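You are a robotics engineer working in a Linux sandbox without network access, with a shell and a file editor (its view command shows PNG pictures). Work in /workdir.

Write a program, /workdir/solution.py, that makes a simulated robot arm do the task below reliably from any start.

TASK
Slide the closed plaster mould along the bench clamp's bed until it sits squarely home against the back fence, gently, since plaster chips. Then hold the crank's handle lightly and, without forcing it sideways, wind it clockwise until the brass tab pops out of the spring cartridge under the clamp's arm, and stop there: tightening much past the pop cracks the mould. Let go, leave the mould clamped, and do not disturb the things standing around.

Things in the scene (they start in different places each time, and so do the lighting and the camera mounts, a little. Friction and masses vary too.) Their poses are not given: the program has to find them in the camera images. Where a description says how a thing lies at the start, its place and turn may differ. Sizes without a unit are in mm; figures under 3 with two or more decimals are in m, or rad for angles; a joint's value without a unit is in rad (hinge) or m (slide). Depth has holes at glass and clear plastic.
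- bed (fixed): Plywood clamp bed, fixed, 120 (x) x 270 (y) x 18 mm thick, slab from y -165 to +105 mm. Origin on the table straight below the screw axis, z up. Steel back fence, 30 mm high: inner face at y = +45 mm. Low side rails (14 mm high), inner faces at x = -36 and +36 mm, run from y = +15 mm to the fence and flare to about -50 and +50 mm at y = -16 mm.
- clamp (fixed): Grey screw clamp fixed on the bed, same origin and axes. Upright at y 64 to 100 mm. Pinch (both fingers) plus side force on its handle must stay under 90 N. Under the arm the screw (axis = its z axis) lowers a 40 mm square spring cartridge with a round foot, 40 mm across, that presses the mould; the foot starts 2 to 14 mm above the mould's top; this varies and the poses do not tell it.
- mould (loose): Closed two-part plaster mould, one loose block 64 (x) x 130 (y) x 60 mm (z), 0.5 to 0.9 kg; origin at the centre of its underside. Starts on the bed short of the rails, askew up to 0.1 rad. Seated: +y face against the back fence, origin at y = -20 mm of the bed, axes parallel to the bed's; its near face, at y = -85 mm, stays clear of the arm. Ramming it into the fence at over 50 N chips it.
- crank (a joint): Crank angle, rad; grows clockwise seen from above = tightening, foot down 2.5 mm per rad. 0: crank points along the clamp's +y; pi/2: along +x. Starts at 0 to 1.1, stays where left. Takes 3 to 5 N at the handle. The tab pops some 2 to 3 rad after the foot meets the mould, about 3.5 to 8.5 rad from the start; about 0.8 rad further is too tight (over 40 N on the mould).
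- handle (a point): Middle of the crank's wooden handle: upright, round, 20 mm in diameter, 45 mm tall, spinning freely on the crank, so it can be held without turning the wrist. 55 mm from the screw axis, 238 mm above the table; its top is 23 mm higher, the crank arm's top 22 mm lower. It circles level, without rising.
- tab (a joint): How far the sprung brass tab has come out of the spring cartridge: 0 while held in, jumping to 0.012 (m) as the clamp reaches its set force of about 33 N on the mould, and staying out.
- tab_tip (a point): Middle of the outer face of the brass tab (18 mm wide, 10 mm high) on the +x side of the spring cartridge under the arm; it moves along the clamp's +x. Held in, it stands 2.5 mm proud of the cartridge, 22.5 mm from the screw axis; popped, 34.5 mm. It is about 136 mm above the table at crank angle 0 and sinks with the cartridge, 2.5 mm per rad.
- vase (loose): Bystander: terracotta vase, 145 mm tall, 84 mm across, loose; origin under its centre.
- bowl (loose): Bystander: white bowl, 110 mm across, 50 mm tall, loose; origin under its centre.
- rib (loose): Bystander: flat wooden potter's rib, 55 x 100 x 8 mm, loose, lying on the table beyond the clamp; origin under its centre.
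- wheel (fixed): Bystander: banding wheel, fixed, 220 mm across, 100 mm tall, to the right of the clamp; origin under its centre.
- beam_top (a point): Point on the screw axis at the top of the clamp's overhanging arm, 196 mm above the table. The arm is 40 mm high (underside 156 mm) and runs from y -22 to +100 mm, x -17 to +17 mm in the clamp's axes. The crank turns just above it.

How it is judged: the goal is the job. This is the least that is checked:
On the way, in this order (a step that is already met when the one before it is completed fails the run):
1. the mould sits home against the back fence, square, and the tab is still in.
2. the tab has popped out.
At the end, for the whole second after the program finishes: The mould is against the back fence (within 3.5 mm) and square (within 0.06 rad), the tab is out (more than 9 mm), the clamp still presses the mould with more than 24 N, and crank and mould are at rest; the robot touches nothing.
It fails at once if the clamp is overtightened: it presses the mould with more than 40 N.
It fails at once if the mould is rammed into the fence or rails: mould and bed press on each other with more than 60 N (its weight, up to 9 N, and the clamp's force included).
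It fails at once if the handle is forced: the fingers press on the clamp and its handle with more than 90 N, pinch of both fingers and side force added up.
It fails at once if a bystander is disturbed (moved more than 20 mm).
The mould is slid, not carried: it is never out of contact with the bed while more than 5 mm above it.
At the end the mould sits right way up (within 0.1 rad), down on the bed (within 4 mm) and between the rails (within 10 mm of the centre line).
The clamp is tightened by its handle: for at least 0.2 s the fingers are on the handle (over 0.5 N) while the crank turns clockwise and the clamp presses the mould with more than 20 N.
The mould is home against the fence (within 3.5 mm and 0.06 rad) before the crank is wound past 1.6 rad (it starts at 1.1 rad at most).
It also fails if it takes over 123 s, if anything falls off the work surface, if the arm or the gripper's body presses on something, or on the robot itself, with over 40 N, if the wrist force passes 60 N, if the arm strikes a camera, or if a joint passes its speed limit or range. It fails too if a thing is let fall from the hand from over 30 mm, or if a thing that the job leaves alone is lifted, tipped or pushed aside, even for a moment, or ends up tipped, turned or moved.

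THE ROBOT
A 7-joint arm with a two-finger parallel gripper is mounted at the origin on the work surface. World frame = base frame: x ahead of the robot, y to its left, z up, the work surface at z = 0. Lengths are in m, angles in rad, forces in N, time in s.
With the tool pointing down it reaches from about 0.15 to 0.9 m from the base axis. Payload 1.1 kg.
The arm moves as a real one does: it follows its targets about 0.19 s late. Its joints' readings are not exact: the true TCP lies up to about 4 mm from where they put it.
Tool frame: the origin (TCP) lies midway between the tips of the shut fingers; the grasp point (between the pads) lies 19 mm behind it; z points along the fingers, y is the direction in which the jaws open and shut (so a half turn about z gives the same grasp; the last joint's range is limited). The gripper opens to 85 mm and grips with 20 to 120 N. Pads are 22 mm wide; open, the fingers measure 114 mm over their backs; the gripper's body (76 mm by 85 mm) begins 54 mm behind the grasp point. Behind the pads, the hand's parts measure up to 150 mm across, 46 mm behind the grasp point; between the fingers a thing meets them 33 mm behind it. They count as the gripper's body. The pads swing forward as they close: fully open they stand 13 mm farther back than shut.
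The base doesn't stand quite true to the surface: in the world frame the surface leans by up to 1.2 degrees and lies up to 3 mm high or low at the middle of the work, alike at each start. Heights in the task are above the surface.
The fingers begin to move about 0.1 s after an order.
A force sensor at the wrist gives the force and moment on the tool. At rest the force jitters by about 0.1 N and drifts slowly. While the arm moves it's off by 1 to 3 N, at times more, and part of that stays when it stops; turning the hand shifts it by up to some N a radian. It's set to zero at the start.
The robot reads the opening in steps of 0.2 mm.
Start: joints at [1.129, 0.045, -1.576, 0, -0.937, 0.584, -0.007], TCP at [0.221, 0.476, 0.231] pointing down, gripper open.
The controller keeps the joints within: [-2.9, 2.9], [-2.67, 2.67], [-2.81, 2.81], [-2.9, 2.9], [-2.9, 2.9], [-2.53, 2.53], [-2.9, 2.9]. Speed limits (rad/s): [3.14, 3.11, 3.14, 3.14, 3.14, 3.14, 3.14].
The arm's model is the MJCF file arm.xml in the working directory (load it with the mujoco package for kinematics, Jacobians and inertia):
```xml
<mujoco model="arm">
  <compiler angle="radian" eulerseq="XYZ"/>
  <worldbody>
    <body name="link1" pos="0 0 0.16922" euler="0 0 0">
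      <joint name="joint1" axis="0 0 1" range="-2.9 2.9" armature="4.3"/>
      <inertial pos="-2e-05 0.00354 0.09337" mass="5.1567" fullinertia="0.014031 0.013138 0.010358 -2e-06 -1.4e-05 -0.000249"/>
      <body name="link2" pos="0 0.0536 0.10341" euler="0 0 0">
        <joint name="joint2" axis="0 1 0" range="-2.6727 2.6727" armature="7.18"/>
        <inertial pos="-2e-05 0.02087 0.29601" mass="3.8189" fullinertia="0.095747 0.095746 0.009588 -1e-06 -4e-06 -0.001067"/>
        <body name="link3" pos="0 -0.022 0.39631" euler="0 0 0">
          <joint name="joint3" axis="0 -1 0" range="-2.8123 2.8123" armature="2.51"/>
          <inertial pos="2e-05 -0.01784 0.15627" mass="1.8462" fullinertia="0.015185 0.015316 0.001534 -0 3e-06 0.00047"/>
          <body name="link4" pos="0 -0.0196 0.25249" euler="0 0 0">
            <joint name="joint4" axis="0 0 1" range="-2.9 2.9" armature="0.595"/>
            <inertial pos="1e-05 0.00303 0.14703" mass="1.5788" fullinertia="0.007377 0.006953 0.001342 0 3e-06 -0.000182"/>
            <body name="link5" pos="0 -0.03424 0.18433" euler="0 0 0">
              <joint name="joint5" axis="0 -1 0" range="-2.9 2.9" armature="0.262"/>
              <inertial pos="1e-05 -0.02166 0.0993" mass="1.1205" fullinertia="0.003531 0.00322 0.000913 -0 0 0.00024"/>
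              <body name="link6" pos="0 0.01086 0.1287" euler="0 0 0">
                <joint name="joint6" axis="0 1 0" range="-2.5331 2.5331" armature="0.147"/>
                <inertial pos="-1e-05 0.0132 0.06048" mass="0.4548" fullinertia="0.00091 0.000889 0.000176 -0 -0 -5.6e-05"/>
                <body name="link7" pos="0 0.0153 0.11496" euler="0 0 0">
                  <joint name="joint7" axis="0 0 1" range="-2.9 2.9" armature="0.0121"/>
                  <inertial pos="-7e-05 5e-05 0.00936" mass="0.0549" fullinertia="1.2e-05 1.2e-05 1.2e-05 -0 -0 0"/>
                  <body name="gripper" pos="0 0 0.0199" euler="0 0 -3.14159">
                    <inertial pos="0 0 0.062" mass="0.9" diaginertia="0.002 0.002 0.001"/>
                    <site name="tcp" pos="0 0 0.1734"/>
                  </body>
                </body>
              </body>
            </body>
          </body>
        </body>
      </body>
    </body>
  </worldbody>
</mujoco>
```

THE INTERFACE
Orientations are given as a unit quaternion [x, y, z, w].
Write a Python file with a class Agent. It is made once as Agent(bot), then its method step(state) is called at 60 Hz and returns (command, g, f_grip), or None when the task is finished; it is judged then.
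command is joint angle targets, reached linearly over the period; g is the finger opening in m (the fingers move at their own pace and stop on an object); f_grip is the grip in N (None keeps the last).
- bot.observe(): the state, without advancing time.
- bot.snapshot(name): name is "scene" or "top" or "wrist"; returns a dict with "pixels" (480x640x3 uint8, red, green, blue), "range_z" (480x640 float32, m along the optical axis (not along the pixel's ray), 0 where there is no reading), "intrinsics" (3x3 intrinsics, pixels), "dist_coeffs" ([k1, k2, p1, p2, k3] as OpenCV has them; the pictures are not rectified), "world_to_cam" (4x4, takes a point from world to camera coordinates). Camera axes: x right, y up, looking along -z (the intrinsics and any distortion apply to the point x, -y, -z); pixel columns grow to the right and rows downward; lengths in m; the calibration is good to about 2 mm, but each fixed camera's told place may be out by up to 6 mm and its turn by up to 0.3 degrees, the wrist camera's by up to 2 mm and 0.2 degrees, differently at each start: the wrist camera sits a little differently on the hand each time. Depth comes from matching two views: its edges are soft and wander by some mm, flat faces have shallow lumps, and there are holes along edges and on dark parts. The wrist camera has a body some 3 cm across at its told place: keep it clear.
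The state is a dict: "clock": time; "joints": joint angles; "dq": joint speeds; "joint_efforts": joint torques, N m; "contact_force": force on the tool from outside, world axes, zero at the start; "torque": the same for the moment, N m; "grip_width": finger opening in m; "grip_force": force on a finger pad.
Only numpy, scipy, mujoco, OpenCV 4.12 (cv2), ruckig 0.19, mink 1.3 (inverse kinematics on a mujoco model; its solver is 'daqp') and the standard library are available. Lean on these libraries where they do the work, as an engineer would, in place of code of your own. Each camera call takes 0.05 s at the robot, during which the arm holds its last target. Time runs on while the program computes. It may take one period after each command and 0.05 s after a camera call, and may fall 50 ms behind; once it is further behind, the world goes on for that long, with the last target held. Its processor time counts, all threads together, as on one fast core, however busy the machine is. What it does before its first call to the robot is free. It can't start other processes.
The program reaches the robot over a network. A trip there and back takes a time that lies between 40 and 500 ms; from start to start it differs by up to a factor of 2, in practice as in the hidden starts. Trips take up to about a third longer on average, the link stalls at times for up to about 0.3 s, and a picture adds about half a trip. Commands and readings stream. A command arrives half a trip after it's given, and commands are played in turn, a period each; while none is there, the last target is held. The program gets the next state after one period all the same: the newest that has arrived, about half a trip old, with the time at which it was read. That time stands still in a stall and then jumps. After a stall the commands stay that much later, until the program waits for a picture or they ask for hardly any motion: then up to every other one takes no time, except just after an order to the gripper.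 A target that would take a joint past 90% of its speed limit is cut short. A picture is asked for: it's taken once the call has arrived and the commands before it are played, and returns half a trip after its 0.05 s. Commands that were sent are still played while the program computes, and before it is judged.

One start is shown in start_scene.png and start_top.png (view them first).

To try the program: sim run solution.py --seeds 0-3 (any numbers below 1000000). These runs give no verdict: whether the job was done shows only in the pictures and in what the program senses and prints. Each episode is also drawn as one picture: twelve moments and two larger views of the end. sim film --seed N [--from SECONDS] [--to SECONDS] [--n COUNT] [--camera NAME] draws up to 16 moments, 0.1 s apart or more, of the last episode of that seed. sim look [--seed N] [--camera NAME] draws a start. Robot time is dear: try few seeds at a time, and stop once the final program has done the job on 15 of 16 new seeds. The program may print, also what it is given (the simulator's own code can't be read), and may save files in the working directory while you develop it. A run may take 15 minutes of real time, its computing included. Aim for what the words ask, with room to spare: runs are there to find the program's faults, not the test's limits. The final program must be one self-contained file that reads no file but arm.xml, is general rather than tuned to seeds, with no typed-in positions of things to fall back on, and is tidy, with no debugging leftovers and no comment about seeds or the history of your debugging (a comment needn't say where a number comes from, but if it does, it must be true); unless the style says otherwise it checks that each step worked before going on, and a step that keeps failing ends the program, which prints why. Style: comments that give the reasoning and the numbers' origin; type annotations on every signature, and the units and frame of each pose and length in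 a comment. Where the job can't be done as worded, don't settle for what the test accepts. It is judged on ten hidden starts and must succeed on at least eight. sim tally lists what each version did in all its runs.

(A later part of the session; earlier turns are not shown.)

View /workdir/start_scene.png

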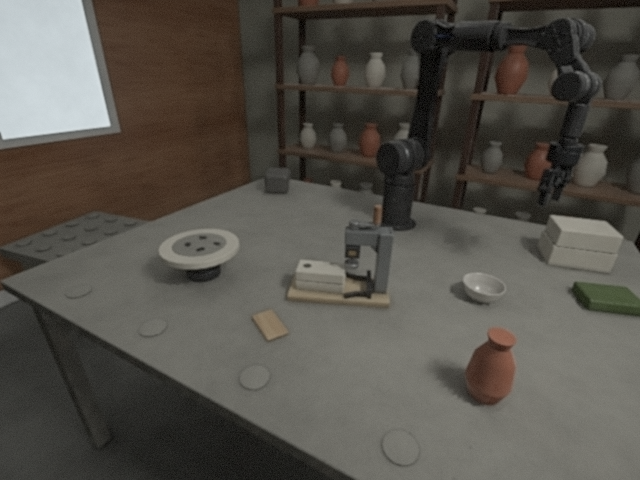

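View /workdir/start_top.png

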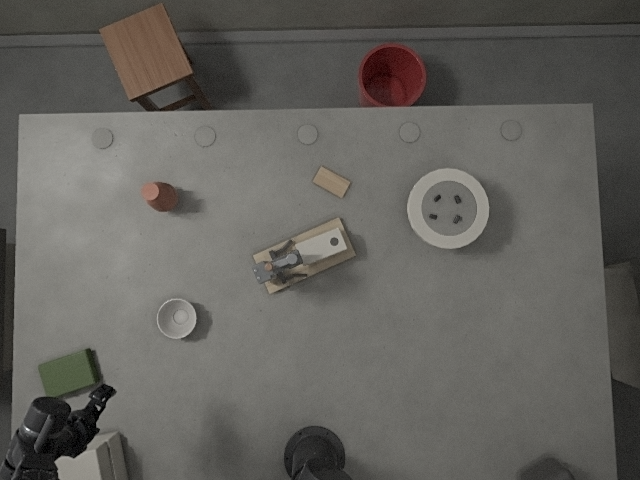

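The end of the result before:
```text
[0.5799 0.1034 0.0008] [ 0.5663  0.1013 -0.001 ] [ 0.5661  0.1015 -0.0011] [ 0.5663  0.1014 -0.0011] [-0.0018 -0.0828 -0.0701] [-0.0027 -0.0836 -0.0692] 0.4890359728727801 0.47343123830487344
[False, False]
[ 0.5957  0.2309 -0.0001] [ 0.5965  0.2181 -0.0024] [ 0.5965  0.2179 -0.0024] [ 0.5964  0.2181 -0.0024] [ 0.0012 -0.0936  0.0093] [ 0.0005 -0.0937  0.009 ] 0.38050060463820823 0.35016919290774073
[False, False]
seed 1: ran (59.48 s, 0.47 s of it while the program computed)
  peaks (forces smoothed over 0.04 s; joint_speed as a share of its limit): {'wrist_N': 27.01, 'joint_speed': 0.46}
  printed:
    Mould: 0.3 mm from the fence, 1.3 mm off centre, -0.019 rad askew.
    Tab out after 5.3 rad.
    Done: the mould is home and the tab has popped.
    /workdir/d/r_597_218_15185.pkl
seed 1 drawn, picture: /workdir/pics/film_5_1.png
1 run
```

```bash
cd /workdir; cat > an3.py <<'E'
import sys,pickle,numpy as np,cv2,mujoco,solution as S
np.set_printoptions(precision=1,suppress=True,linewidth=200,floatmode='fixed')
m=mujoco.MjModel.from_xml_path('arm.xml');d=mujoco.MjData(m)
def fk(q): d.qpos[:]=q;mujoco.mj_kinematics(m,d);return d.site_xpos[0].copy()
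sh,log=pickle.load(open(sys.argv[1],'rb'));n=int(sys.argv[2]);pat=sys.argv[3]
C=log[-1][4];Ci=np.linalg.inv(C)
for i,(st,T,F,nm,_) in enumerate(log):
    if pat in nm and i%n==0:
        c=S.transform(Ci,T[:3,3])*1e3;p=S.transform(Ci,fk(st['joints']))*1e3
        print(f"{st['clock']:.2f}",c,p-c,F,f"w{st['grip_width']*1e3:.1f} g{st['grip_force']:.1f}",nm[-28:])
ims=[]
for s in sh:
    if 'angle' in s:
        a=s['angle'];top=S.TAB_HEIGHT+.005-.0025*a
        P=np.array([[x,y,top] for x,y in((.027,-.005),(.033,-.005),(.033,.005),(.027,.005))])
        px=cv2.projectPoints(S.transform(s['world_to_cam']@C,P)*[1,-1,-1],np.zeros(3),np.zeros(3),s['intrinsics'],np.array(s['dist_coeffs']))[0].reshape(-1,2)
        c=px.mean(0);z=S.transform(Ci,S.point_cloud(s))[...,2]
        zi=cv2.applyColorMap(np.clip((np.nan_to_num(z)-.05)/.17*255,0,255).astype('u1'),cv2.COLORMAP_TURBO);zi[s['range_z']==0]=0
        o=[]
        for im in(s['pixels'][...,::-1].copy(),zi):
            M=np.array([[1.6,0,80-1.6*c[0]],[0,1.6,70-1.6*c[1]]]);im=cv2.warpAffine(im,M,(160,150),flags=cv2.INTER_NEAREST)
            cv2.polylines(im,[((px-c)*1.6+[80,70]).astype('i4')],True,(255,0,255));o.append(im)
        cv2.putText(o[0],f"{a:.2f} {s['res']}",(2,14),0,.5,(0,255,0));ims.append(np.vstack(o))
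ims+=[ims[0]*0]*(-len(ims)%11)
cv2.imwrite('m.png',np.vstack([np.hstack(ims[i:i+11]) for i in range(0,len(ims),11)]))
E
python an3.py d/r_597* 10 slide; python an3.py d/r_597* 14 wind
```

View /workdir/pics/film_5_1.png

View /workdir/m.png

```text
7.73 [ -9.2 -29.5 331.9] [-0.0  0.0 -0.0] [-5.2  6.6  0.1] w85.1 g0.0 seat_mould/slide/line
7.91 [ -8.7 -34.5 331.8] [-0.5  5.0  0.1] [-5.2  6.4  0.0] w85.1 g0.0 seat_mould/slide/line
8.03 [ -7.0 -52.8 331.5] [-2.2 23.3  0.4] [-5.2  6.5  0.1] w85.1 g0.0 seat_mould/slide/line
8.24 [ -4.1 -83.4 330.9] [-5.1 53.6  1.0] [-5.3  6.7 -0.0] w85.1 g0.0 seat_mould/slide/line
8.41 [  -1.2 -113.3  330.4] [-7.3 77.3  1.5] [-5.4  7.0  0.4] w85.1 g0.0 seat_mould/slide/line
8.56 [   0.4 -130.5  330.1] [-7.4 78.1  1.5] [-5.3  7.4 -0.3] w85.1 g0.0 seat_mould/slide/line
8.72 [   0.8 -134.6  330.0] [-5.7 58.8  1.0] [-5.2  6.7 -0.3] w85.1 g0.0 seat_mould/slide/line
8.87 [   0.8 -134.6  328.4] [-3.2 33.3  2.1] [-5.0  4.8  0.3] w85.1 g0.0 seat_mould/slide/line
9.07 [   0.8 -134.6  315.6] [-0.9  6.8 13.7] [-5.2  4.4 -0.0] w85.1 g0.0 seat_mould/slide/line
9.22 [   0.8 -134.6  288.8] [-0.2  1.0 40.6] [-4.9  5.0  0.7] w85.1 g0.0 seat_mould/slide/line
9.40 [   0.8 -134.6  248.2] [ 0.1  0.9 81.0] [-5.2  5.5  0.4] w85.1 g0.0 seat_mould/slide/line
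9.57 [   0.8 -134.6  198.8] [  1.1   0.7 121.0] [-5.1  5.6  1.4] w85.1 g0.0 seat_mould/slide/line
9.74 [   0.8 -134.6  152.0] [  1.1   1.6 141.5] [-5.0  4.7  1.1] w85.1 g0.0 seat_mould/slide/line
9.90 [   0.8 -134.6  117.9] [  1.2   1.5 139.8] [-4.9  4.7  1.8] w85.1 g0.0 seat_mould/slide/line
10.07 [   0.8 -134.6   97.7] [  1.2   1.5 110.6] [-4.3  5.4  0.6] w85.1 g0.0 seat_mould/slide/line
10.24 [   0.8 -134.6   91.1] [ 0.7  1.8 70.5] [-4.9  5.2  1.9] w85.1 g0.0 seat_mould/slide/line
10.38 [   0.8 -134.6   91.0] [ 0.2  1.9 38.7] [-4.6  4.3  0.4] w85.1 g0.0 _mould/slide/zero_force/hold
10.54 [   0.8 -134.6   91.0] [ 0.0  1.3 14.9] [-4.9  4.7  0.1] w85.1 g0.0 _mould/slide/zero_force/hold
10.73 [   0.8 -134.6   91.0] [0.1 0.4 2.7] [-5.0  4.9 -0.1] w85.1 g0.0 _mould/slide/zero_force/hold
10.90 [   0.8 -134.6   91.0] [0.4 0.0 1.1] [-5.1  5.4  0.6] w85.1 g0.0 _mould/slide/zero_force/hold
11.07 [   0.8 -134.6   90.8] [ 0.3 -0.0  0.8] [-0.1 -0.0 -0.1] w85.1 g0.0 seat_mould/slide/guarded
11.21 [   0.8 -134.6   84.9] [ 0.2 -0.0  6.4] [-0.0  0.1 -0.2] w85.1 g0.0 seat_mould/slide/guarded
11.39 [   0.8 -134.6   76.6] [ 0.1 -0.0 14.5] [ 0.0 -0.0 -0.2] w85.1 g0.0 seat_mould/slide/guarded
11.57 [   0.8 -134.6   68.3] [ 0.2 -0.1 22.0] [-0.1 -0.2 -0.1] w85.1 g0.0 seat_mould/slide/guarded
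11.72 [   0.8 -134.6   59.9] [ 0.1 -0.2 25.5] [-0.6 -0.4 -0.3] w85.1 g0.0 seat_mould/slide/guarded
11.88 [   0.8 -134.6   51.6] [-0.3 -0.2 26.5] [-0.4  0.2  0.2] w85.1 g0.0 seat_mould/slide/guarded
12.04 [   0.8 -134.6   46.1] [-0.1 -0.4 25.3] [ 0.4 -0.7 -0.2] w85.1 g0.0 seat_mould/slide/guarded
12.24 [   0.8 -134.6   46.0] [-0.3 -0.6 15.5] [-0.2  0.4  0.0] w85.1 g0.0 seat_mould/slide/pinch/hold
12.41 [   0.8 -134.6   46.0] [-0.4 -0.8  7.2] [ 0.0 -0.3 -0.2] w85.1 g0.0 seat_mould/slide/pinch/hold
12.53 [   0.8 -134.6   46.0] [-0.4 -0.4  2.5] [-0.5  0.3  0.3] w85.1 g0.0 seat_mould/slide/pinch/hold
12.74 [   0.8 -134.6   46.0] [ 0.5 -0.3  0.6] [-0.1  0.2  1.3] w63.5 g34.0 seat_mould/slide/pinch/hold
12.90 [   0.8 -134.6   46.0] [ 0.5 -0.3  0.5] [-1.1 -1.4 13.8] w63.5 g35.7 seat_mould/slide/pinch/hold
13.07 [   0.8 -134.6   46.0] [ 0.5 -0.4  0.5] [-1.2 -1.4 13.6] w63.5 g35.7 seat_mould/slide/guarded
13.21 [   0.5 -131.2   46.0] [ 0.7 -3.7  0.5] [-1.2 -1.3 13.6] w63.5 g35.7 seat_mould/slide/guarded
13.41 [   0.1 -126.3   46.0] [ 1.1 -8.7  0.5] [-1.2 -1.3 13.7] w63.5 g35.7 seat_mould/slide/guarded
13.57 [   0.0 -124.6   46.0] [  1.3 -10.3   0.5] [-1.2 -1.3 13.7] w63.5 g35.7 seat_mould/slide/guarded
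13.72 [   0.0 -121.7   46.0] [  1.2 -13.2   0.5] [-1.4 -3.0 15.5] w63.5 g36.4 seat_mould/slide/guarded
13.91 [   0.0 -116.7   46.0] [  1.3 -15.6   0.5] [-0.1 -8.1 17.3] w63.5 g36.4 seat_mould/slide/guarded
14.05 [   0.0 -111.7   46.0] [  1.1 -18.8   0.5] [ 0.2 -7.7 17.5] w63.5 g36.4 seat_mould/slide/guarded
14.22 [   0.0 -106.7   46.0] [  1.0 -21.7   0.5] [-0.0 -8.3 18.6] w63.5 g36.4 seat_mould/slide/guarded
14.40 [   0.0 -101.7   46.0] [  1.0 -21.6   0.5] [-0.6 -7.9 18.3] w63.5 g36.4 seat_mould/slide/guarded
14.55 [  0.0 -96.7  46.0] [  1.1 -22.2   0.5] [-0.4 -7.6 17.8] w63.5 g36.5 seat_mould/slide/guarded
14.74 [  0.0 -91.7  46.0] [  1.1 -21.4   0.5] [-0.3 -8.1 18.1] w63.5 g36.5 seat_mould/slide/guarded
14.86 [  0.0 -86.7  46.0] [  1.1 -22.9   0.5] [-0.3 -8.3 18.3] w63.5 g36.5 seat_mould/slide/guarded
15.07 [  0.0 -81.7  46.0] [  1.2 -21.4   0.5] [-0.3 -8.3 18.3] w63.5 g36.5 seat_mould/slide/guarded
15.23 [  0.0 -76.7  46.0] [  1.2 -21.8   0.5] [-0.6 -8.2 17.9] w63.5 g36.5 seat_mould/slide/guarded
15.38 [  0.0 -71.7  46.0] [  1.3 -22.4   0.5] [-0.3 -8.4 17.9] w63.5 g36.5 seat_mould/slide/guarded
15.53 [ -0.0 -66.9  46.0] [  1.3 -22.7   0.5] [-0.4 -8.0 18.2] w63.5 g36.5 seat_mould/slide/guarded
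15.74 [ -0.0 -66.0  46.0] [  1.3 -17.3   0.5] [-0.6 -8.0 17.8] w63.5 g36.5 seat_mould/slide/hold
15.88 [ -0.0 -66.0  46.0] [  1.4 -13.2   0.5] [-0.6 -8.0 18.1] w63.5 g36.5 seat_mould/slide/hold
16.07 [ -0.0 -66.0  46.0] [ 1.4 -8.1  0.5] [-0.6 -8.1 18.1] w63.5 g36.5 seat_mould/slide/hold
16.20 [  0.0 -65.9  46.0] [ 1.4 -6.2  0.5] [-0.5 -7.8 18.1] w63.5 g36.5 seat_mould/slide
16.39 [  0.0 -65.6  46.0] [ 1.4 -6.0  0.5] [-0.5 -8.2 18.4] w63.5 g36.5 seat_mould/slide
16.57 [  0.0 -65.2  46.0] [ 1.4 -6.4  0.5] [-0.5 -8.3 18.3] w63.5 g36.5 seat_mould/slide
16.74 [  0.0 -64.9  46.0] [ 1.4 -6.7  0.5] [-0.3 -8.4 18.4] w63.5 g36.5 seat_mould/slide
16.88 [  0.0 -64.6  46.0] [ 1.4 -6.7  0.5] [-0.5 -8.2 18.3] w63.5 g36.5 seat_mould/slide
17.05 [  0.0 -64.2  46.0] [ 1.4 -6.7  0.5] [-0.5 -8.2 18.5] w63.5 g36.5 seat_mould/slide
17.23 [  0.0 -63.9  46.0] [ 1.4 -6.7  0.5] [-0.5 -8.1 18.4] w63.5 g36.5 seat_mould/slide
17.41 [  0.0 -63.6  46.0] [ 1.4 -6.7  0.5] [-0.5 -8.2 18.2] w63.5 g36.5 seat_mould/slide
17.56 [  0.0 -63.2  46.0] [ 1.4 -6.7  0.5] [-0.3 -8.1 18.4] w63.5 g36.5 seat_mould/slide
17.73 [  0.0 -62.9  46.0] [ 1.4 -6.6  0.5] [-0.4 -8.0 18.3] w63.5 g36.5 seat_mould/slide
17.90 [  0.0 -62.6  46.0] [ 1.4 -6.6  0.5] [-0.4 -8.0 18.4] w63.5 g36.5 seat_mould/slide
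18.07 [  0.0 -62.2  46.0] [ 1.4 -6.7  0.5] [-0.3 -8.0 18.4] w63.5 g36.5 seat_mould/slide
18.24 [  0.0 -61.9  46.0] [ 1.4 -6.7  0.5] [-0.3 -8.1 18.5] w63.5 g36.5 seat_mould/slide
18.40 [  0.0 -61.6  46.0] [ 1.4 -6.7  0.5] [-0.3 -8.1 18.5] w63.5 g36.5 seat_mould/slide
18.56 [  0.0 -61.2  46.0] [ 1.4 -6.7  0.5] [-0.5 -8.1 18.6] w63.5 g36.5 seat_mould/slide
18.72 [  0.0 -60.9  46.0] [ 1.4 -6.7  0.5] [-0.4 -8.3 18.4] w63.5 g36.5 seat_mould/slide
18.91 [  0.0 -60.6  46.0] [ 1.4 -6.6  0.5] [-0.5 -8.2 18.4] w63.5 g36.5 seat_mould/slide
19.06 [  0.0 -60.2  46.0] [ 1.4 -6.6  0.5] [-0.4 -8.2 18.4] w63.5 g36.5 seat_mould/slide
19.24 [  0.0 -59.9  46.0] [ 1.4 -6.7  0.5] [-0.5 -8.4 18.4] w63.5 g36.5 seat_mould/slide
19.40 [  0.0 -59.6  46.0] [ 1.4 -6.7  0.5] [-0.3 -8.4 18.4] w63.5 g36.5 seat_mould/slide
19.56 [  0.0 -59.2  46.0] [ 1.4 -6.7  0.5] [-0.3 -8.5 18.5] w63.5 g36.5 seat_mould/slide
19.74 [  0.0 -58.9  46.0] [ 1.4 -6.6  0.5] [-0.5 -8.4 18.4] w63.5 g36.5 seat_mould/slide
19.87 [  0.0 -58.6  46.0] [ 1.4 -6.7  0.5] [-0.5 -8.5 18.4] w63.5 g36.5 seat_mould/slide
20.07 [  0.0 -58.2  46.0] [ 1.5 -6.6  0.5] [-0.6 -8.3 18.4] w63.5 g36.5 seat_mould/slide
20.24 [  0.0 -57.9  46.0] [ 1.5 -6.7  0.5] [-0.5 -8.2 18.4] w63.5 g36.5 seat_mould/slide
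20.38 [  0.0 -57.6  46.0] [ 1.5 -6.7  0.5] [-0.5 -8.2 18.4] w63.5 g36.5 seat_mould/slide
20.57 [  0.0 -57.2  46.0] [ 1.5 -6.7  0.5] [-0.3 -8.3 18.4] w63.5 g36.5 seat_mould/slide
20.74 [  0.0 -56.9  46.0] [ 1.5 -6.6  0.5] [-0.4 -8.5 18.3] w63.5 g36.5 seat_mould/slide
20.88 [  0.0 -56.6  46.0] [ 1.5 -6.6  0.5] [-0.6 -8.5 18.5] w63.5 g36.5 seat_mould/slide
21.07 [  0.0 -56.2  46.0] [ 1.5 -6.6  0.5] [-0.6 -8.3 18.5] w63.5 g36.5 seat_mould/slide
21.21 [  0.0 -55.9  46.0] [ 1.5 -6.7  0.5] [-0.4 -8.3 18.4] w63.5 g36.5 seat_mould/slide
21.36 [  0.0 -55.6  46.0] [ 1.5 -6.7  0.5] [-0.4 -8.3 18.4] w63.5 g36.5 seat_mould/slide
21.56 [  0.0 -55.2  46.0] [ 1.5 -6.7  0.5] [-0.4 -8.3 18.5] w63.5 g36.5 seat_mould/slide
21.73 [  0.0 -54.9  46.0] [ 1.5 -6.6  0.5] [-0.4 -8.3 18.6] w63.5 g36.5 seat_mould/slide
21.91 [  0.0 -54.6  46.0] [ 1.5 -6.6  0.5] [-0.4 -8.3 18.6] w63.5 g36.5 seat_mould/slide
22.07 [  0.0 -54.2  46.0] [ 1.5 -6.9  0.5] [-0.7 -9.8 18.5] w63.5 g36.6 seat_mould/slide
22.22 [  0.0 -54.0  46.0] [ 1.5 -7.1  0.5] [ -0.8 -11.1  18.6] w63.5 g36.6 seat_mould/slide/hold
22.38 [  0.0 -54.0  46.0] [ 1.5 -7.1  0.5] [ -1.1 -12.7  18.6] w63.5 g36.7 seat_mould/slide/hold
22.56 [  0.0 -54.0  46.0] [ 1.5 -7.1  0.5] [ -1.4 -14.3  18.7] w63.5 g36.7 seat_mould/slide/hold
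22.73 [  0.0 -54.0  46.0] [ 1.5 -7.1  0.5] [ -1.4 -15.2  18.6] w63.5 g36.7 at_mould/slide/withdraw/hold
22.88 [  0.0 -54.0  46.0] [ 1.5 -7.1  0.5] [ -1.5 -15.2  18.7] w63.5 g36.7 at_mould/slide/withdraw/hold
23.07 [  0.0 -54.0  46.0] [ 0.4 -4.8 -0.7] [-0.7 -6.0  6.4] w71.7 g0.0 at_mould/slide/withdraw/hold
23.21 [  0.0 -54.0  46.1] [-0.9 -1.7 -2.0] [ 0.0 -0.2 -0.3] w84.9 g0.0 uld/slide/withdraw/rise/line
23.38 [  0.0 -54.0  52.3] [-0.8 -0.2 -8.2] [-0.2  0.0 -0.1] w85.1 g0.0 uld/slide/withdraw/rise/line
23.57 [  0.0 -54.0  72.1] [ -0.6   0.1 -27.5] [-0.1  0.0 -0.2] w85.1 g0.0 uld/slide/withdraw/rise/line
23.73 [  0.0 -54.0 105.7] [ -0.2   0.1 -60.1] [-0.2  0.0 -0.4] w85.1 g0.0 uld/slide/withdraw/rise/line
23.90 [  0.0 -54.0 152.3] [  -0.8    0.4 -101.7] [-0.0 -0.2 -0.6] w85.1 g0.0 uld/slide/withdraw/rise/line
24.07 [  0.0 -54.0 202.3] [  -1.9    1.6 -134.5] [ 0.3  0.8 -1.0] w85.1 g0.0 uld/slide/withdraw/rise/line
24.21 [  0.0 -54.0 251.5] [  -0.3    1.4 -156.4] [-0.4 -0.0  0.4] w85.1 g0.0 uld/slide/withdraw/rise/line
24.39 [  0.0 -54.0 291.2] [   0.3    1.3 -149.0] [-0.2 -1.8 -0.7] w85.1 g0.0 uld/slide/withdraw/rise/line
24.57 [  0.0 -54.0 316.9] [   0.7    1.2 -125.8] [ 0.5 -0.4 -1.0] w85.1 g0.0 uld/slide/withdraw/rise/line
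24.73 [  0.0 -54.0 328.8] [  0.5   1.0 -93.0] [ 0.3  0.8 -1.2] w85.1 g0.0 uld/slide/withdraw/rise/line
27.83 [ -9.9 -39.8 330.0] [-0.1 -0.2  0.0] [ 1.8 -4.9 -0.8] w85.1 g0.0 wind/line
28.07 [ -5.4 -26.3 330.0] [ -4.6 -13.7   0.0] [ 1.7 -4.9 -0.7] w85.1 g0.0 wind/line
28.31 [  7.1  10.5 330.0] [-17.1 -50.3   0.0] [ 1.6 -5.0 -0.7] w74.0 g0.0 wind/line
28.54 [ 18.0  42.9 330.0] [-25.5 -72.8   1.0] [ 1.8 -5.9 -0.3] w50.0 g0.0 wind/line
28.77 [ 20.8  50.9 330.0] [-16.9 -50.5   0.4] [ 1.3 -5.3 -0.1] w50.0 g0.0 wind/line
29.00 [ 20.8  50.9 323.7] [ -5.3 -17.8   5.8] [ 1.8 -4.6 -0.2] w50.0 g0.0 wind/line
29.23 [ 20.8  50.9 295.0] [-0.5 -2.3 34.6] [ 1.8 -4.3 -0.6] w50.0 g0.0 wind/line
29.43 [ 20.8  50.9 272.8] [-0.0 -0.9 56.1] [ 1.8 -4.7 -0.2] w50.0 g0.0 wind/line
29.69 [ 20.8  50.9 271.0] [ 0.3 -0.3 30.9] [ 2.7 -5.0 -0.9] w50.0 g0.0 wind/zero_force/hold
29.92 [ 20.8  50.9 271.0] [-0.4 -0.1  6.1] [ 2.3 -5.1 -0.7] w50.0 g0.0 wind/zero_force/hold
30.17 [ 20.8  50.9 271.0] [ 0.1 -0.0  0.8] [ 1.8 -4.8 -0.4] w50.0 g0.0 wind/zero_force/hold
30.40 [ 20.8  50.9 270.6] [0.1 0.0 0.7] [ 0.1  0.1 -0.0] w50.0 g0.0 wind/guarded
30.62 [ 20.8  50.9 260.8] [ 0.0  0.0 10.4] [ 0.2  0.2 -0.0] w50.0 g0.0 wind/guarded
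30.87 [ 20.8  50.9 249.1] [ 0.1  0.0 21.5] [-0.0  0.0  0.1] w50.0 g0.0 wind/guarded
31.10 [ 20.8  50.9 237.4] [ 0.0 -0.0 24.8] [ 0.3 -0.1 -0.4] w50.0 g0.0 wind/guarded
31.29 [ 20.8  50.9 226.8] [-0.0 -0.0 26.0] [0.4 0.2 0.3] w50.0 g0.0 wind/guarded
31.56 [ 20.8  50.9 226.0] [ 0.0 -0.0 14.0] [ 0.2  0.2 -0.1] w50.0 g0.0 wind/pinch/hold
31.81 [ 20.8  50.9 226.0] [-0.1 -0.0  3.1] [-0.2 -0.2 -0.0] w50.0 g0.0 wind/pinch/hold
32.03 [ 20.8  50.9 226.0] [ 0.0 -0.0  0.3] [ 0.1  0.2 -0.2] w29.3 g0.0 wind/pinch/hold
32.27 [ 20.8  50.9 226.0] [0.1 0.4 0.3] [ 0.3 -1.7  3.4] w19.2 g22.6 wind/pinch/hold
32.50 [ 20.8  50.9 226.0] [0.1 0.4 0.3] [-0.2 -1.6  3.5] w19.2 g22.6 wind/read_tab/hold
33.20 [ 22.2  50.3 226.0] [-1.3  1.1  0.3] [-0.2 -1.6  5.3] w19.2 g22.7 wind/guarded
33.47 [ 31.9  44.7 226.2] [-11.0   6.6   0.1] [-0.3 -1.5  5.3] w19.2 g22.7 wind/guarded
33.69 [ 40.5  37.0 226.3] [-19.3  14.3  -0.3] [-2.1 -1.2 13.6] w19.2 g23.8 wind/guarded
33.92 [ 42.6  34.6 226.4] [-14.5  13.6  -0.3] [-4.8 -2.2 15.5] w19.2 g23.7 wind/read_tab/hold
34.69 [ 43.5  33.4 226.4] [-2.4  4.9 -0.3] [-3.4  0.8 14.6] w19.2 g23.7 wind/guarded
34.91 [ 49.3  23.8 227.0] [-8.1 14.5 -0.9] [-3.4  0.7 14.5] w19.2 g23.7 wind/guarded
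35.15 [ 53.0  12.8 227.7] [-11.0  24.5  -1.5] [-3.2  1.2 13.7] w19.2 g23.6 wind/guarded
35.38 [ 53.7   9.6 227.9] [-6.1 20.5 -1.6] [-0.2  3.5 11.4] w19.2 g23.4 wind/read_tab/hold
36.12 [ 53.9   8.1 227.9] [ 0.4  7.2 -1.5] [3.7 4.3 7.8] w19.2 g23.1 wind/guarded
36.38 [ 54.6  -3.0 228.4] [-0.3 18.3 -1.9] [3.6 4.2 7.7] w19.2 g23.1 wind/guarded
36.61 [ 52.9 -14.5 228.8] [ 1.7 28.7 -2.4] [3.5 4.6 7.3] w19.2 g23.0 wind/guarded
36.83 [ 52.1 -17.5 229.0] [ 4.1 23.4 -2.5] [5.6 4.2 5.0] w19.2 g22.9 wind/read_tab/hold
37.58 [ 51.6 -19.0 229.0] [ 2.4  2.7 -2.4] [6.0 1.3 1.0] w19.2 g22.4 wind/guarded
37.82 [ 47.0 -29.1 229.2] [ 7.0 12.8 -2.6] [5.9 1.3 1.0] w19.2 g22.4 wind/guarded
38.05 [ 40.2 -38.4 229.3] [13.4 20.8 -2.8] [7.0 1.3 0.7] w19.2 g22.4 wind/guarded
38.27 [ 38.0 -40.6 229.4] [12.1 15.2 -2.8] [10.1 -0.8 -1.2] w19.2 g22.2 wind/read_tab/hold
39.01 [ 36.8 -41.7 229.4] [ 1.4  0.9 -2.9] [ 5.7 -1.6 -1.0] w19.2 g22.2 wind/guarded
39.25 [ 28.0 -48.4 229.4] [10.2  7.6 -2.9] [ 5.8 -1.6 -1.1] w19.2 g22.2 wind/guarded
39.48 [ 17.6 -53.3 229.3] [19.7 11.8 -2.9] [ 5.7 -1.2 -0.8] w19.2 g22.2 wind/guarded
39.72 [ 14.6 -54.3 229.3] [15.5  7.5 -2.9] [ 5.3 -1.2 -0.9] w19.2 g22.2 wind/read_tab/hold
40.49 [ 13.1 -54.7 229.3] [ 0.3  1.1 -2.4] [  3.4   3.3 -25.6] w19.2 g20.4 wind/guarded
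40.73 [  4.1 -56.1 229.0] [ 9.3  2.5 -2.1] [  3.4   3.4 -26.1] w19.2 g20.4 wind/guarded
40.95 [  3.8 -56.1 229.0] [ 8.5  2.3 -2.1] [  3.6   3.8 -25.1] w19.2 g20.4 wind/read_tab/hold
41.67 [ -2.2 -55.9 227.6] [ 5.1  1.0 -0.8] [  4.0   5.2 -25.6] w19.2 g20.4 wind/guarded
41.90 [ -7.2 -55.3 226.5] [10.0  0.3  0.4] [  4.0   5.2 -25.5] w19.2 g20.4 wind/read_tab/hold
42.64 [ -7.8 -55.1 226.3] [0.8 0.7 0.3] [  5.0   6.1 -19.0] w19.2 g21.1 wind/guarded
42.88 [-16.9 -52.4 224.3] [ 9.8 -2.0  2.3] [  5.1   6.3 -18.5] w19.2 g21.1 wind/guarded
43.11 [-17.8 -52.0 224.1] [10.1 -2.3  2.4] [  5.3   6.6 -17.2] w19.2 g21.3 wind/read_tab/hold
43.88 [-21.7 -50.0 223.5] [ 5.5 -2.3  2.9] [  8.0  10.0 -12.0] w19.2 g21.8 wind/guarded
44.11 [-27.4 -46.5 222.5] [11.2 -5.8  3.9] [  7.9  10.0 -11.9] w19.2 g21.8 wind/guarded
44.82 [-27.5 -46.4 222.5] [ 2.3 -1.8  3.8] [ 7.3  6.4 -8.5] w19.2 g22.1 wind/guarded
45.04 [-34.2 -40.3 221.6] [ 8.9 -7.8  4.6] [ 7.2  4.2 -6.7] w19.2 g22.1 wind/guarded
45.29 [-35.5 -38.9 221.4] [10.0 -9.1  4.8] [ 7.3  4.0 -6.2] w19.2 g22.2 wind/read_tab/hold
46.03 [-37.5 -36.7 221.3] [ 3.2 -5.0  4.6] [ 2.3 -4.0  8.9] w19.2 g23.6 wind/guarded
46.27 [-42.3 -30.2 220.9] [  8.1 -11.6   5.0] [ 2.2 -3.9  8.9] w19.2 g23.6 wind/guarded
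47.00 [-42.3 -30.1 220.9] [ 0.7 -3.8  4.9] [ 1.7 -4.3 10.3] w19.2 g23.8 wind/guarded
47.22 [-46.4 -23.7 221.6] [  4.7 -10.2   4.3] [-0.0 -5.6 11.7] w19.2 g23.8 wind/guarded
47.47 [-47.9 -20.7 221.9] [  6.1 -13.1   4.0] [ 0.2 -5.7 11.8] w19.2 g23.8 wind/read_tab/hold
48.22 [-48.5 -19.2 222.1] [ 1.0 -5.5  3.8] [ 0.5 -4.9  8.3] w19.2 g23.5 wind/guarded
48.48 [-51.5 -10.6 223.0] [  4.0 -14.1   2.9] [ 0.5 -4.9  8.3] w19.2 g23.5 wind/guarded
48.71 [-51.6 -10.3 223.0] [  3.3 -12.8   2.9] [ 0.5 -5.3  7.4] w19.2 g23.4 wind/read_tab/hold
49.40 [-52.7  -4.4 223.4] [  1.2 -10.1   2.5] [ 0.4 -4.9  6.4] w19.2 g23.3 wind/guarded
49.67 [-53.0   0.5 223.8] [  1.5 -15.0   2.1] [ 0.3 -4.9  6.2] w19.2 g23.3 wind/read_tab/hold
50.42 [-53.1   1.2 223.8] [-0.2 -5.2  2.1] [-1.5 -5.0  5.2] w19.2 g23.2 wind/guarded
50.65 [-52.4  10.6 224.3] [ -0.9 -14.5   1.6] [-1.9 -4.9  5.0] w19.2 g23.2 wind/guarded
50.85 [-52.2  11.5 224.4] [ -1.1 -15.1   1.6] [-1.9 -5.0  5.1] w19.2 g23.2 wind/read_tab/hold
51.63 [-51.3  15.8 224.6] [-1.6 -7.7  1.3] [ 3.9 -5.3  3.9] w19.2 g23.1 wind/guarded
51.85 [-49.3  22.1 224.9] [ -3.6 -14.0   1.0] [ 3.9 -5.4  4.0] w19.2 g23.1 wind/guarded
52.59 [-49.3  22.3 224.9] [-1.1 -4.1  1.2] [ 3.8 -6.2  0.6] w19.2 g22.7 wind/guarded
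52.81 [-44.9  30.0 225.2] [ -5.5 -11.8   0.9] [ 3.0 -6.2 -1.3] w19.2 g22.7 wind/guarded
53.05 [-43.7  31.6 225.2] [ -6.6 -13.3   0.9] [ 2.8 -6.0 -1.3] w19.2 g22.7 wind/read_tab/hold
53.77 [-42.0  33.9 225.2] [-3.5 -5.7  0.9] [-0.9 -5.0 -0.5] w19.2 g22.7 wind/guarded
54.01 [-36.5  39.9 225.1] [ -9.0 -11.6   1.0] [-0.8 -5.1 -0.6] w19.2 g22.7 wind/guarded
54.74 [-36.5  40.0 225.1] [-1.0 -1.3  1.0] [-1.4 -5.3 -0.1] w19.2 g23.1 wind/guarded
54.97 [-30.6  44.9 225.0] [-6.8 -6.2  1.0] [-2.2 -4.9  3.6] w19.2 g23.0 wind/guarded
55.21 [-27.9  46.8 225.0] [-9.4 -8.0  1.1] [-2.5 -4.8  3.5] w19.2 g23.0 wind/read_tab/hold
55.94 [-27.9  46.8 225.0] [-1.1 -1.2  1.1] [-3.1 -4.5  4.5] w19.2 g23.1 wind/withdraw/hold
56.16 [-27.9  46.8 225.0] [-1.1 -1.2  1.1] [-3.0 -4.4  4.3] w19.2 g23.1 wind/withdraw/hold
56.40 [-27.9  46.8 225.0] [-1.2  1.0  0.3] [-0.1  0.2  0.2] w38.9 g0.0 wind/withdraw/hold
56.63 [-27.9  46.8 226.6] [-1.0  1.2 -1.7] [ 0.1 -0.3 -0.1] w50.0 g0.0 wind/withdraw/rise/line
56.88 [-27.9  46.8 248.5] [ -0.5   1.2 -23.5] [ 0.2 -0.1  0.0] w50.0 g0.0 wind/withdraw/rise/line
57.10 [-27.9  46.8 292.2] [  0.2   1.2 -66.5] [-0.1 -0.1 -0.1] w50.0 g0.0 wind/withdraw/rise/line
57.33 [-27.9  46.8 323.7] [ -0.2   1.2 -84.0] [ 0.3  0.9 -1.7] w50.0 g0.0 wind/withdraw/rise/line
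```

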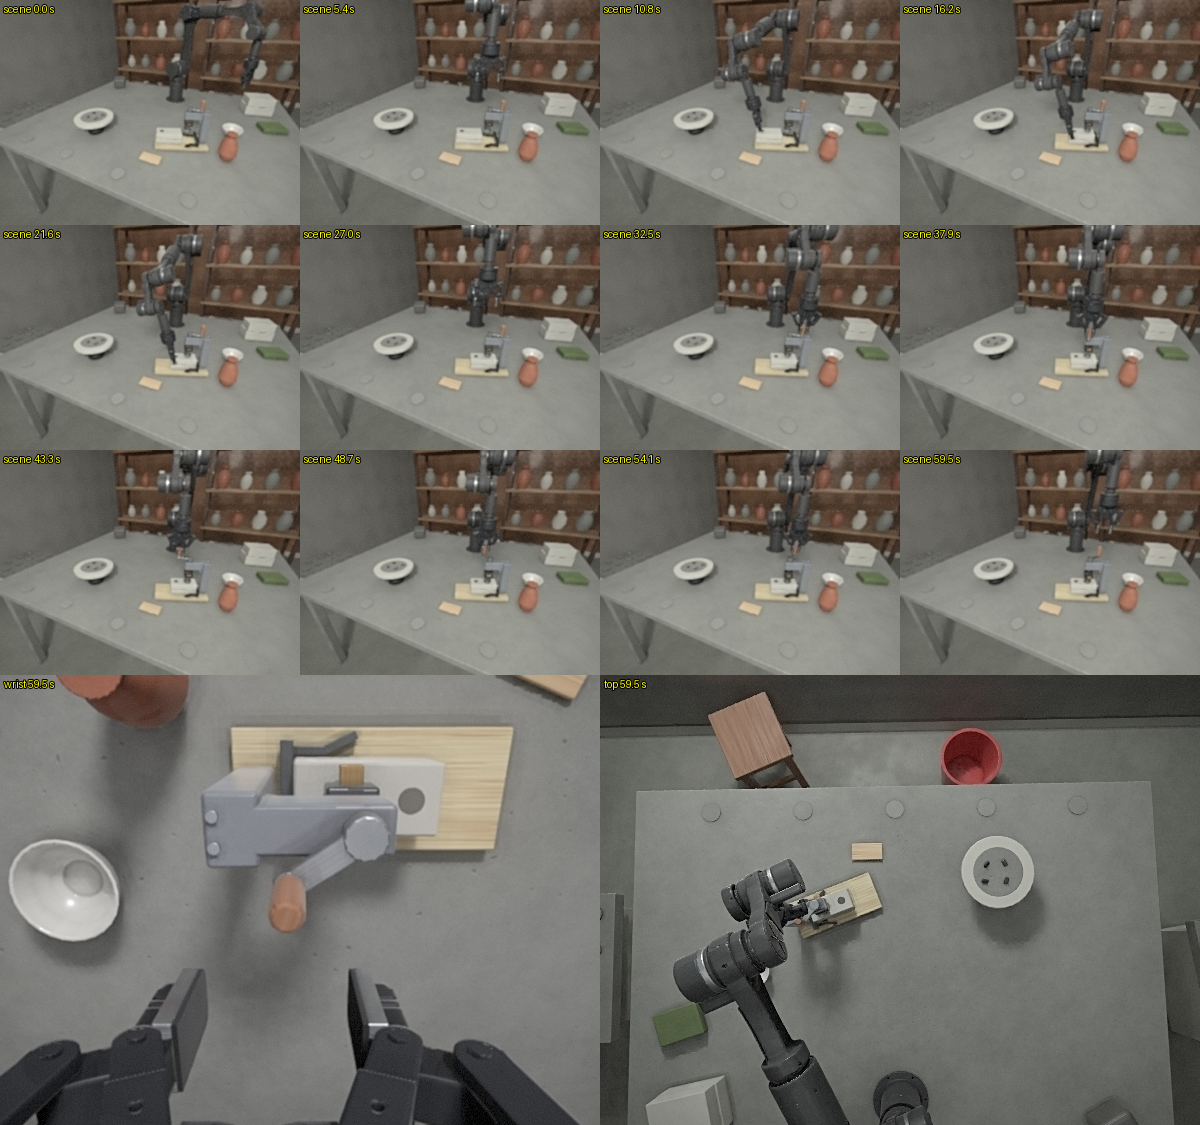

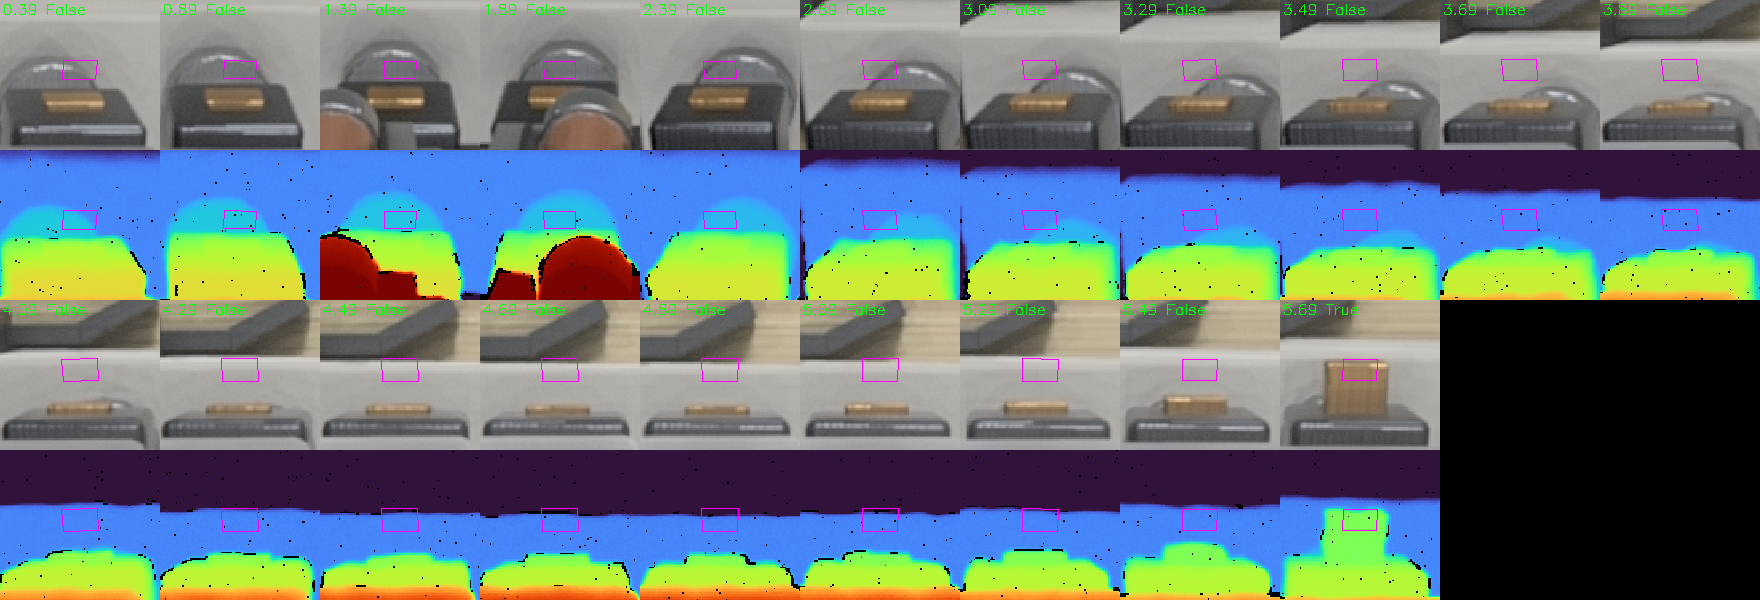

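```bash
cd /workdir; cat > an4.py <<'E'
import sys,pickle,numpy as np,cv2,mujoco,solution as S
m=mujoco.MjModel.from_xml_path('arm.xml');d=mujoco.MjData(m)
sh,log=pickle.load(open(sys.argv[1],'rb'));t0,t1=float(sys.argv[2]),float(sys.argv[3])
arm=S.Arm(m,log[0][0]['joints']);C=log[-1][4];Ci=np.linalg.inv(C)
R=[]
for st,T,F,nm,_ in log:
    qc=arm.aim(T);d.qpos[:]=st['joints'];d.qvel[:]=0;mujoco.mj_forward(m,d);J=np.zeros((3,7));mujoco.mj_jacSite(m,d,J,None,0)
    R.append(np.r_[st['clock'],(qc-st['joints'])*1e3,st['dq'],st['joint_efforts']-d.qfrc_bias,J.T@(C[:3,:3]@F),F,(T[:3,3]-d.site_xpos[0])@C[:3,:3]*1e3,S.transform(Ci,d.site_xpos[0])[2]*1e3])
R=np.array(R);R=R[(R[:,0]>t0)&(R[:,0]<t1)]
def pl(cols,name,lim=None):
    im=np.full((170,1800,3),255,'u1');Y=R[:,cols];lo,hi=(Y.min(),Y.max()) if lim is None else(-lim,lim)
    f=lambda y:165-(y-lo)/(hi-lo)*160
    cv2.line(im,(0,int(f(0))),(1800,int(f(0))),(200,200,200))
    for t in range(int(t0)+1,int(t1)): x=int((t-t0)/(t1-t0)*1800);cv2.line(im,(x,0),(x,170),(230,230,230));cv2.putText(im,str(t),(x,168),0,.35,(0,0,0))
    for y,c in zip(Y.T,[(0,0,255),(0,160,0),(255,0,0),(0,0,0)]): cv2.polylines(im,[np.c_[(R[:,0]-t0)/(t1-t0)*1800,f(y)].astype('i4')],False,c)
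    cv2.putText(im,f'{name} {lo:.2f}..{hi:.2f}',(2,12),0,.5,(0,0,0));return im
cv2.imwrite('m.png',np.vstack([pl([29,30,31],'F'),pl([32,33,34],'cmd-meas',8),pl([35],'z'),pl([1,2,3],'qerr123',20),pl([4,5,6],'qerr456',30),pl([8,9,10],'dq123'),pl([15,16,17],'tau123'),pl([22,23,24],'JtF123'),pl([18,19,20],'tau456')]))
E
python an4.py d/r_597* 30 57
```

View /workdir/m.png

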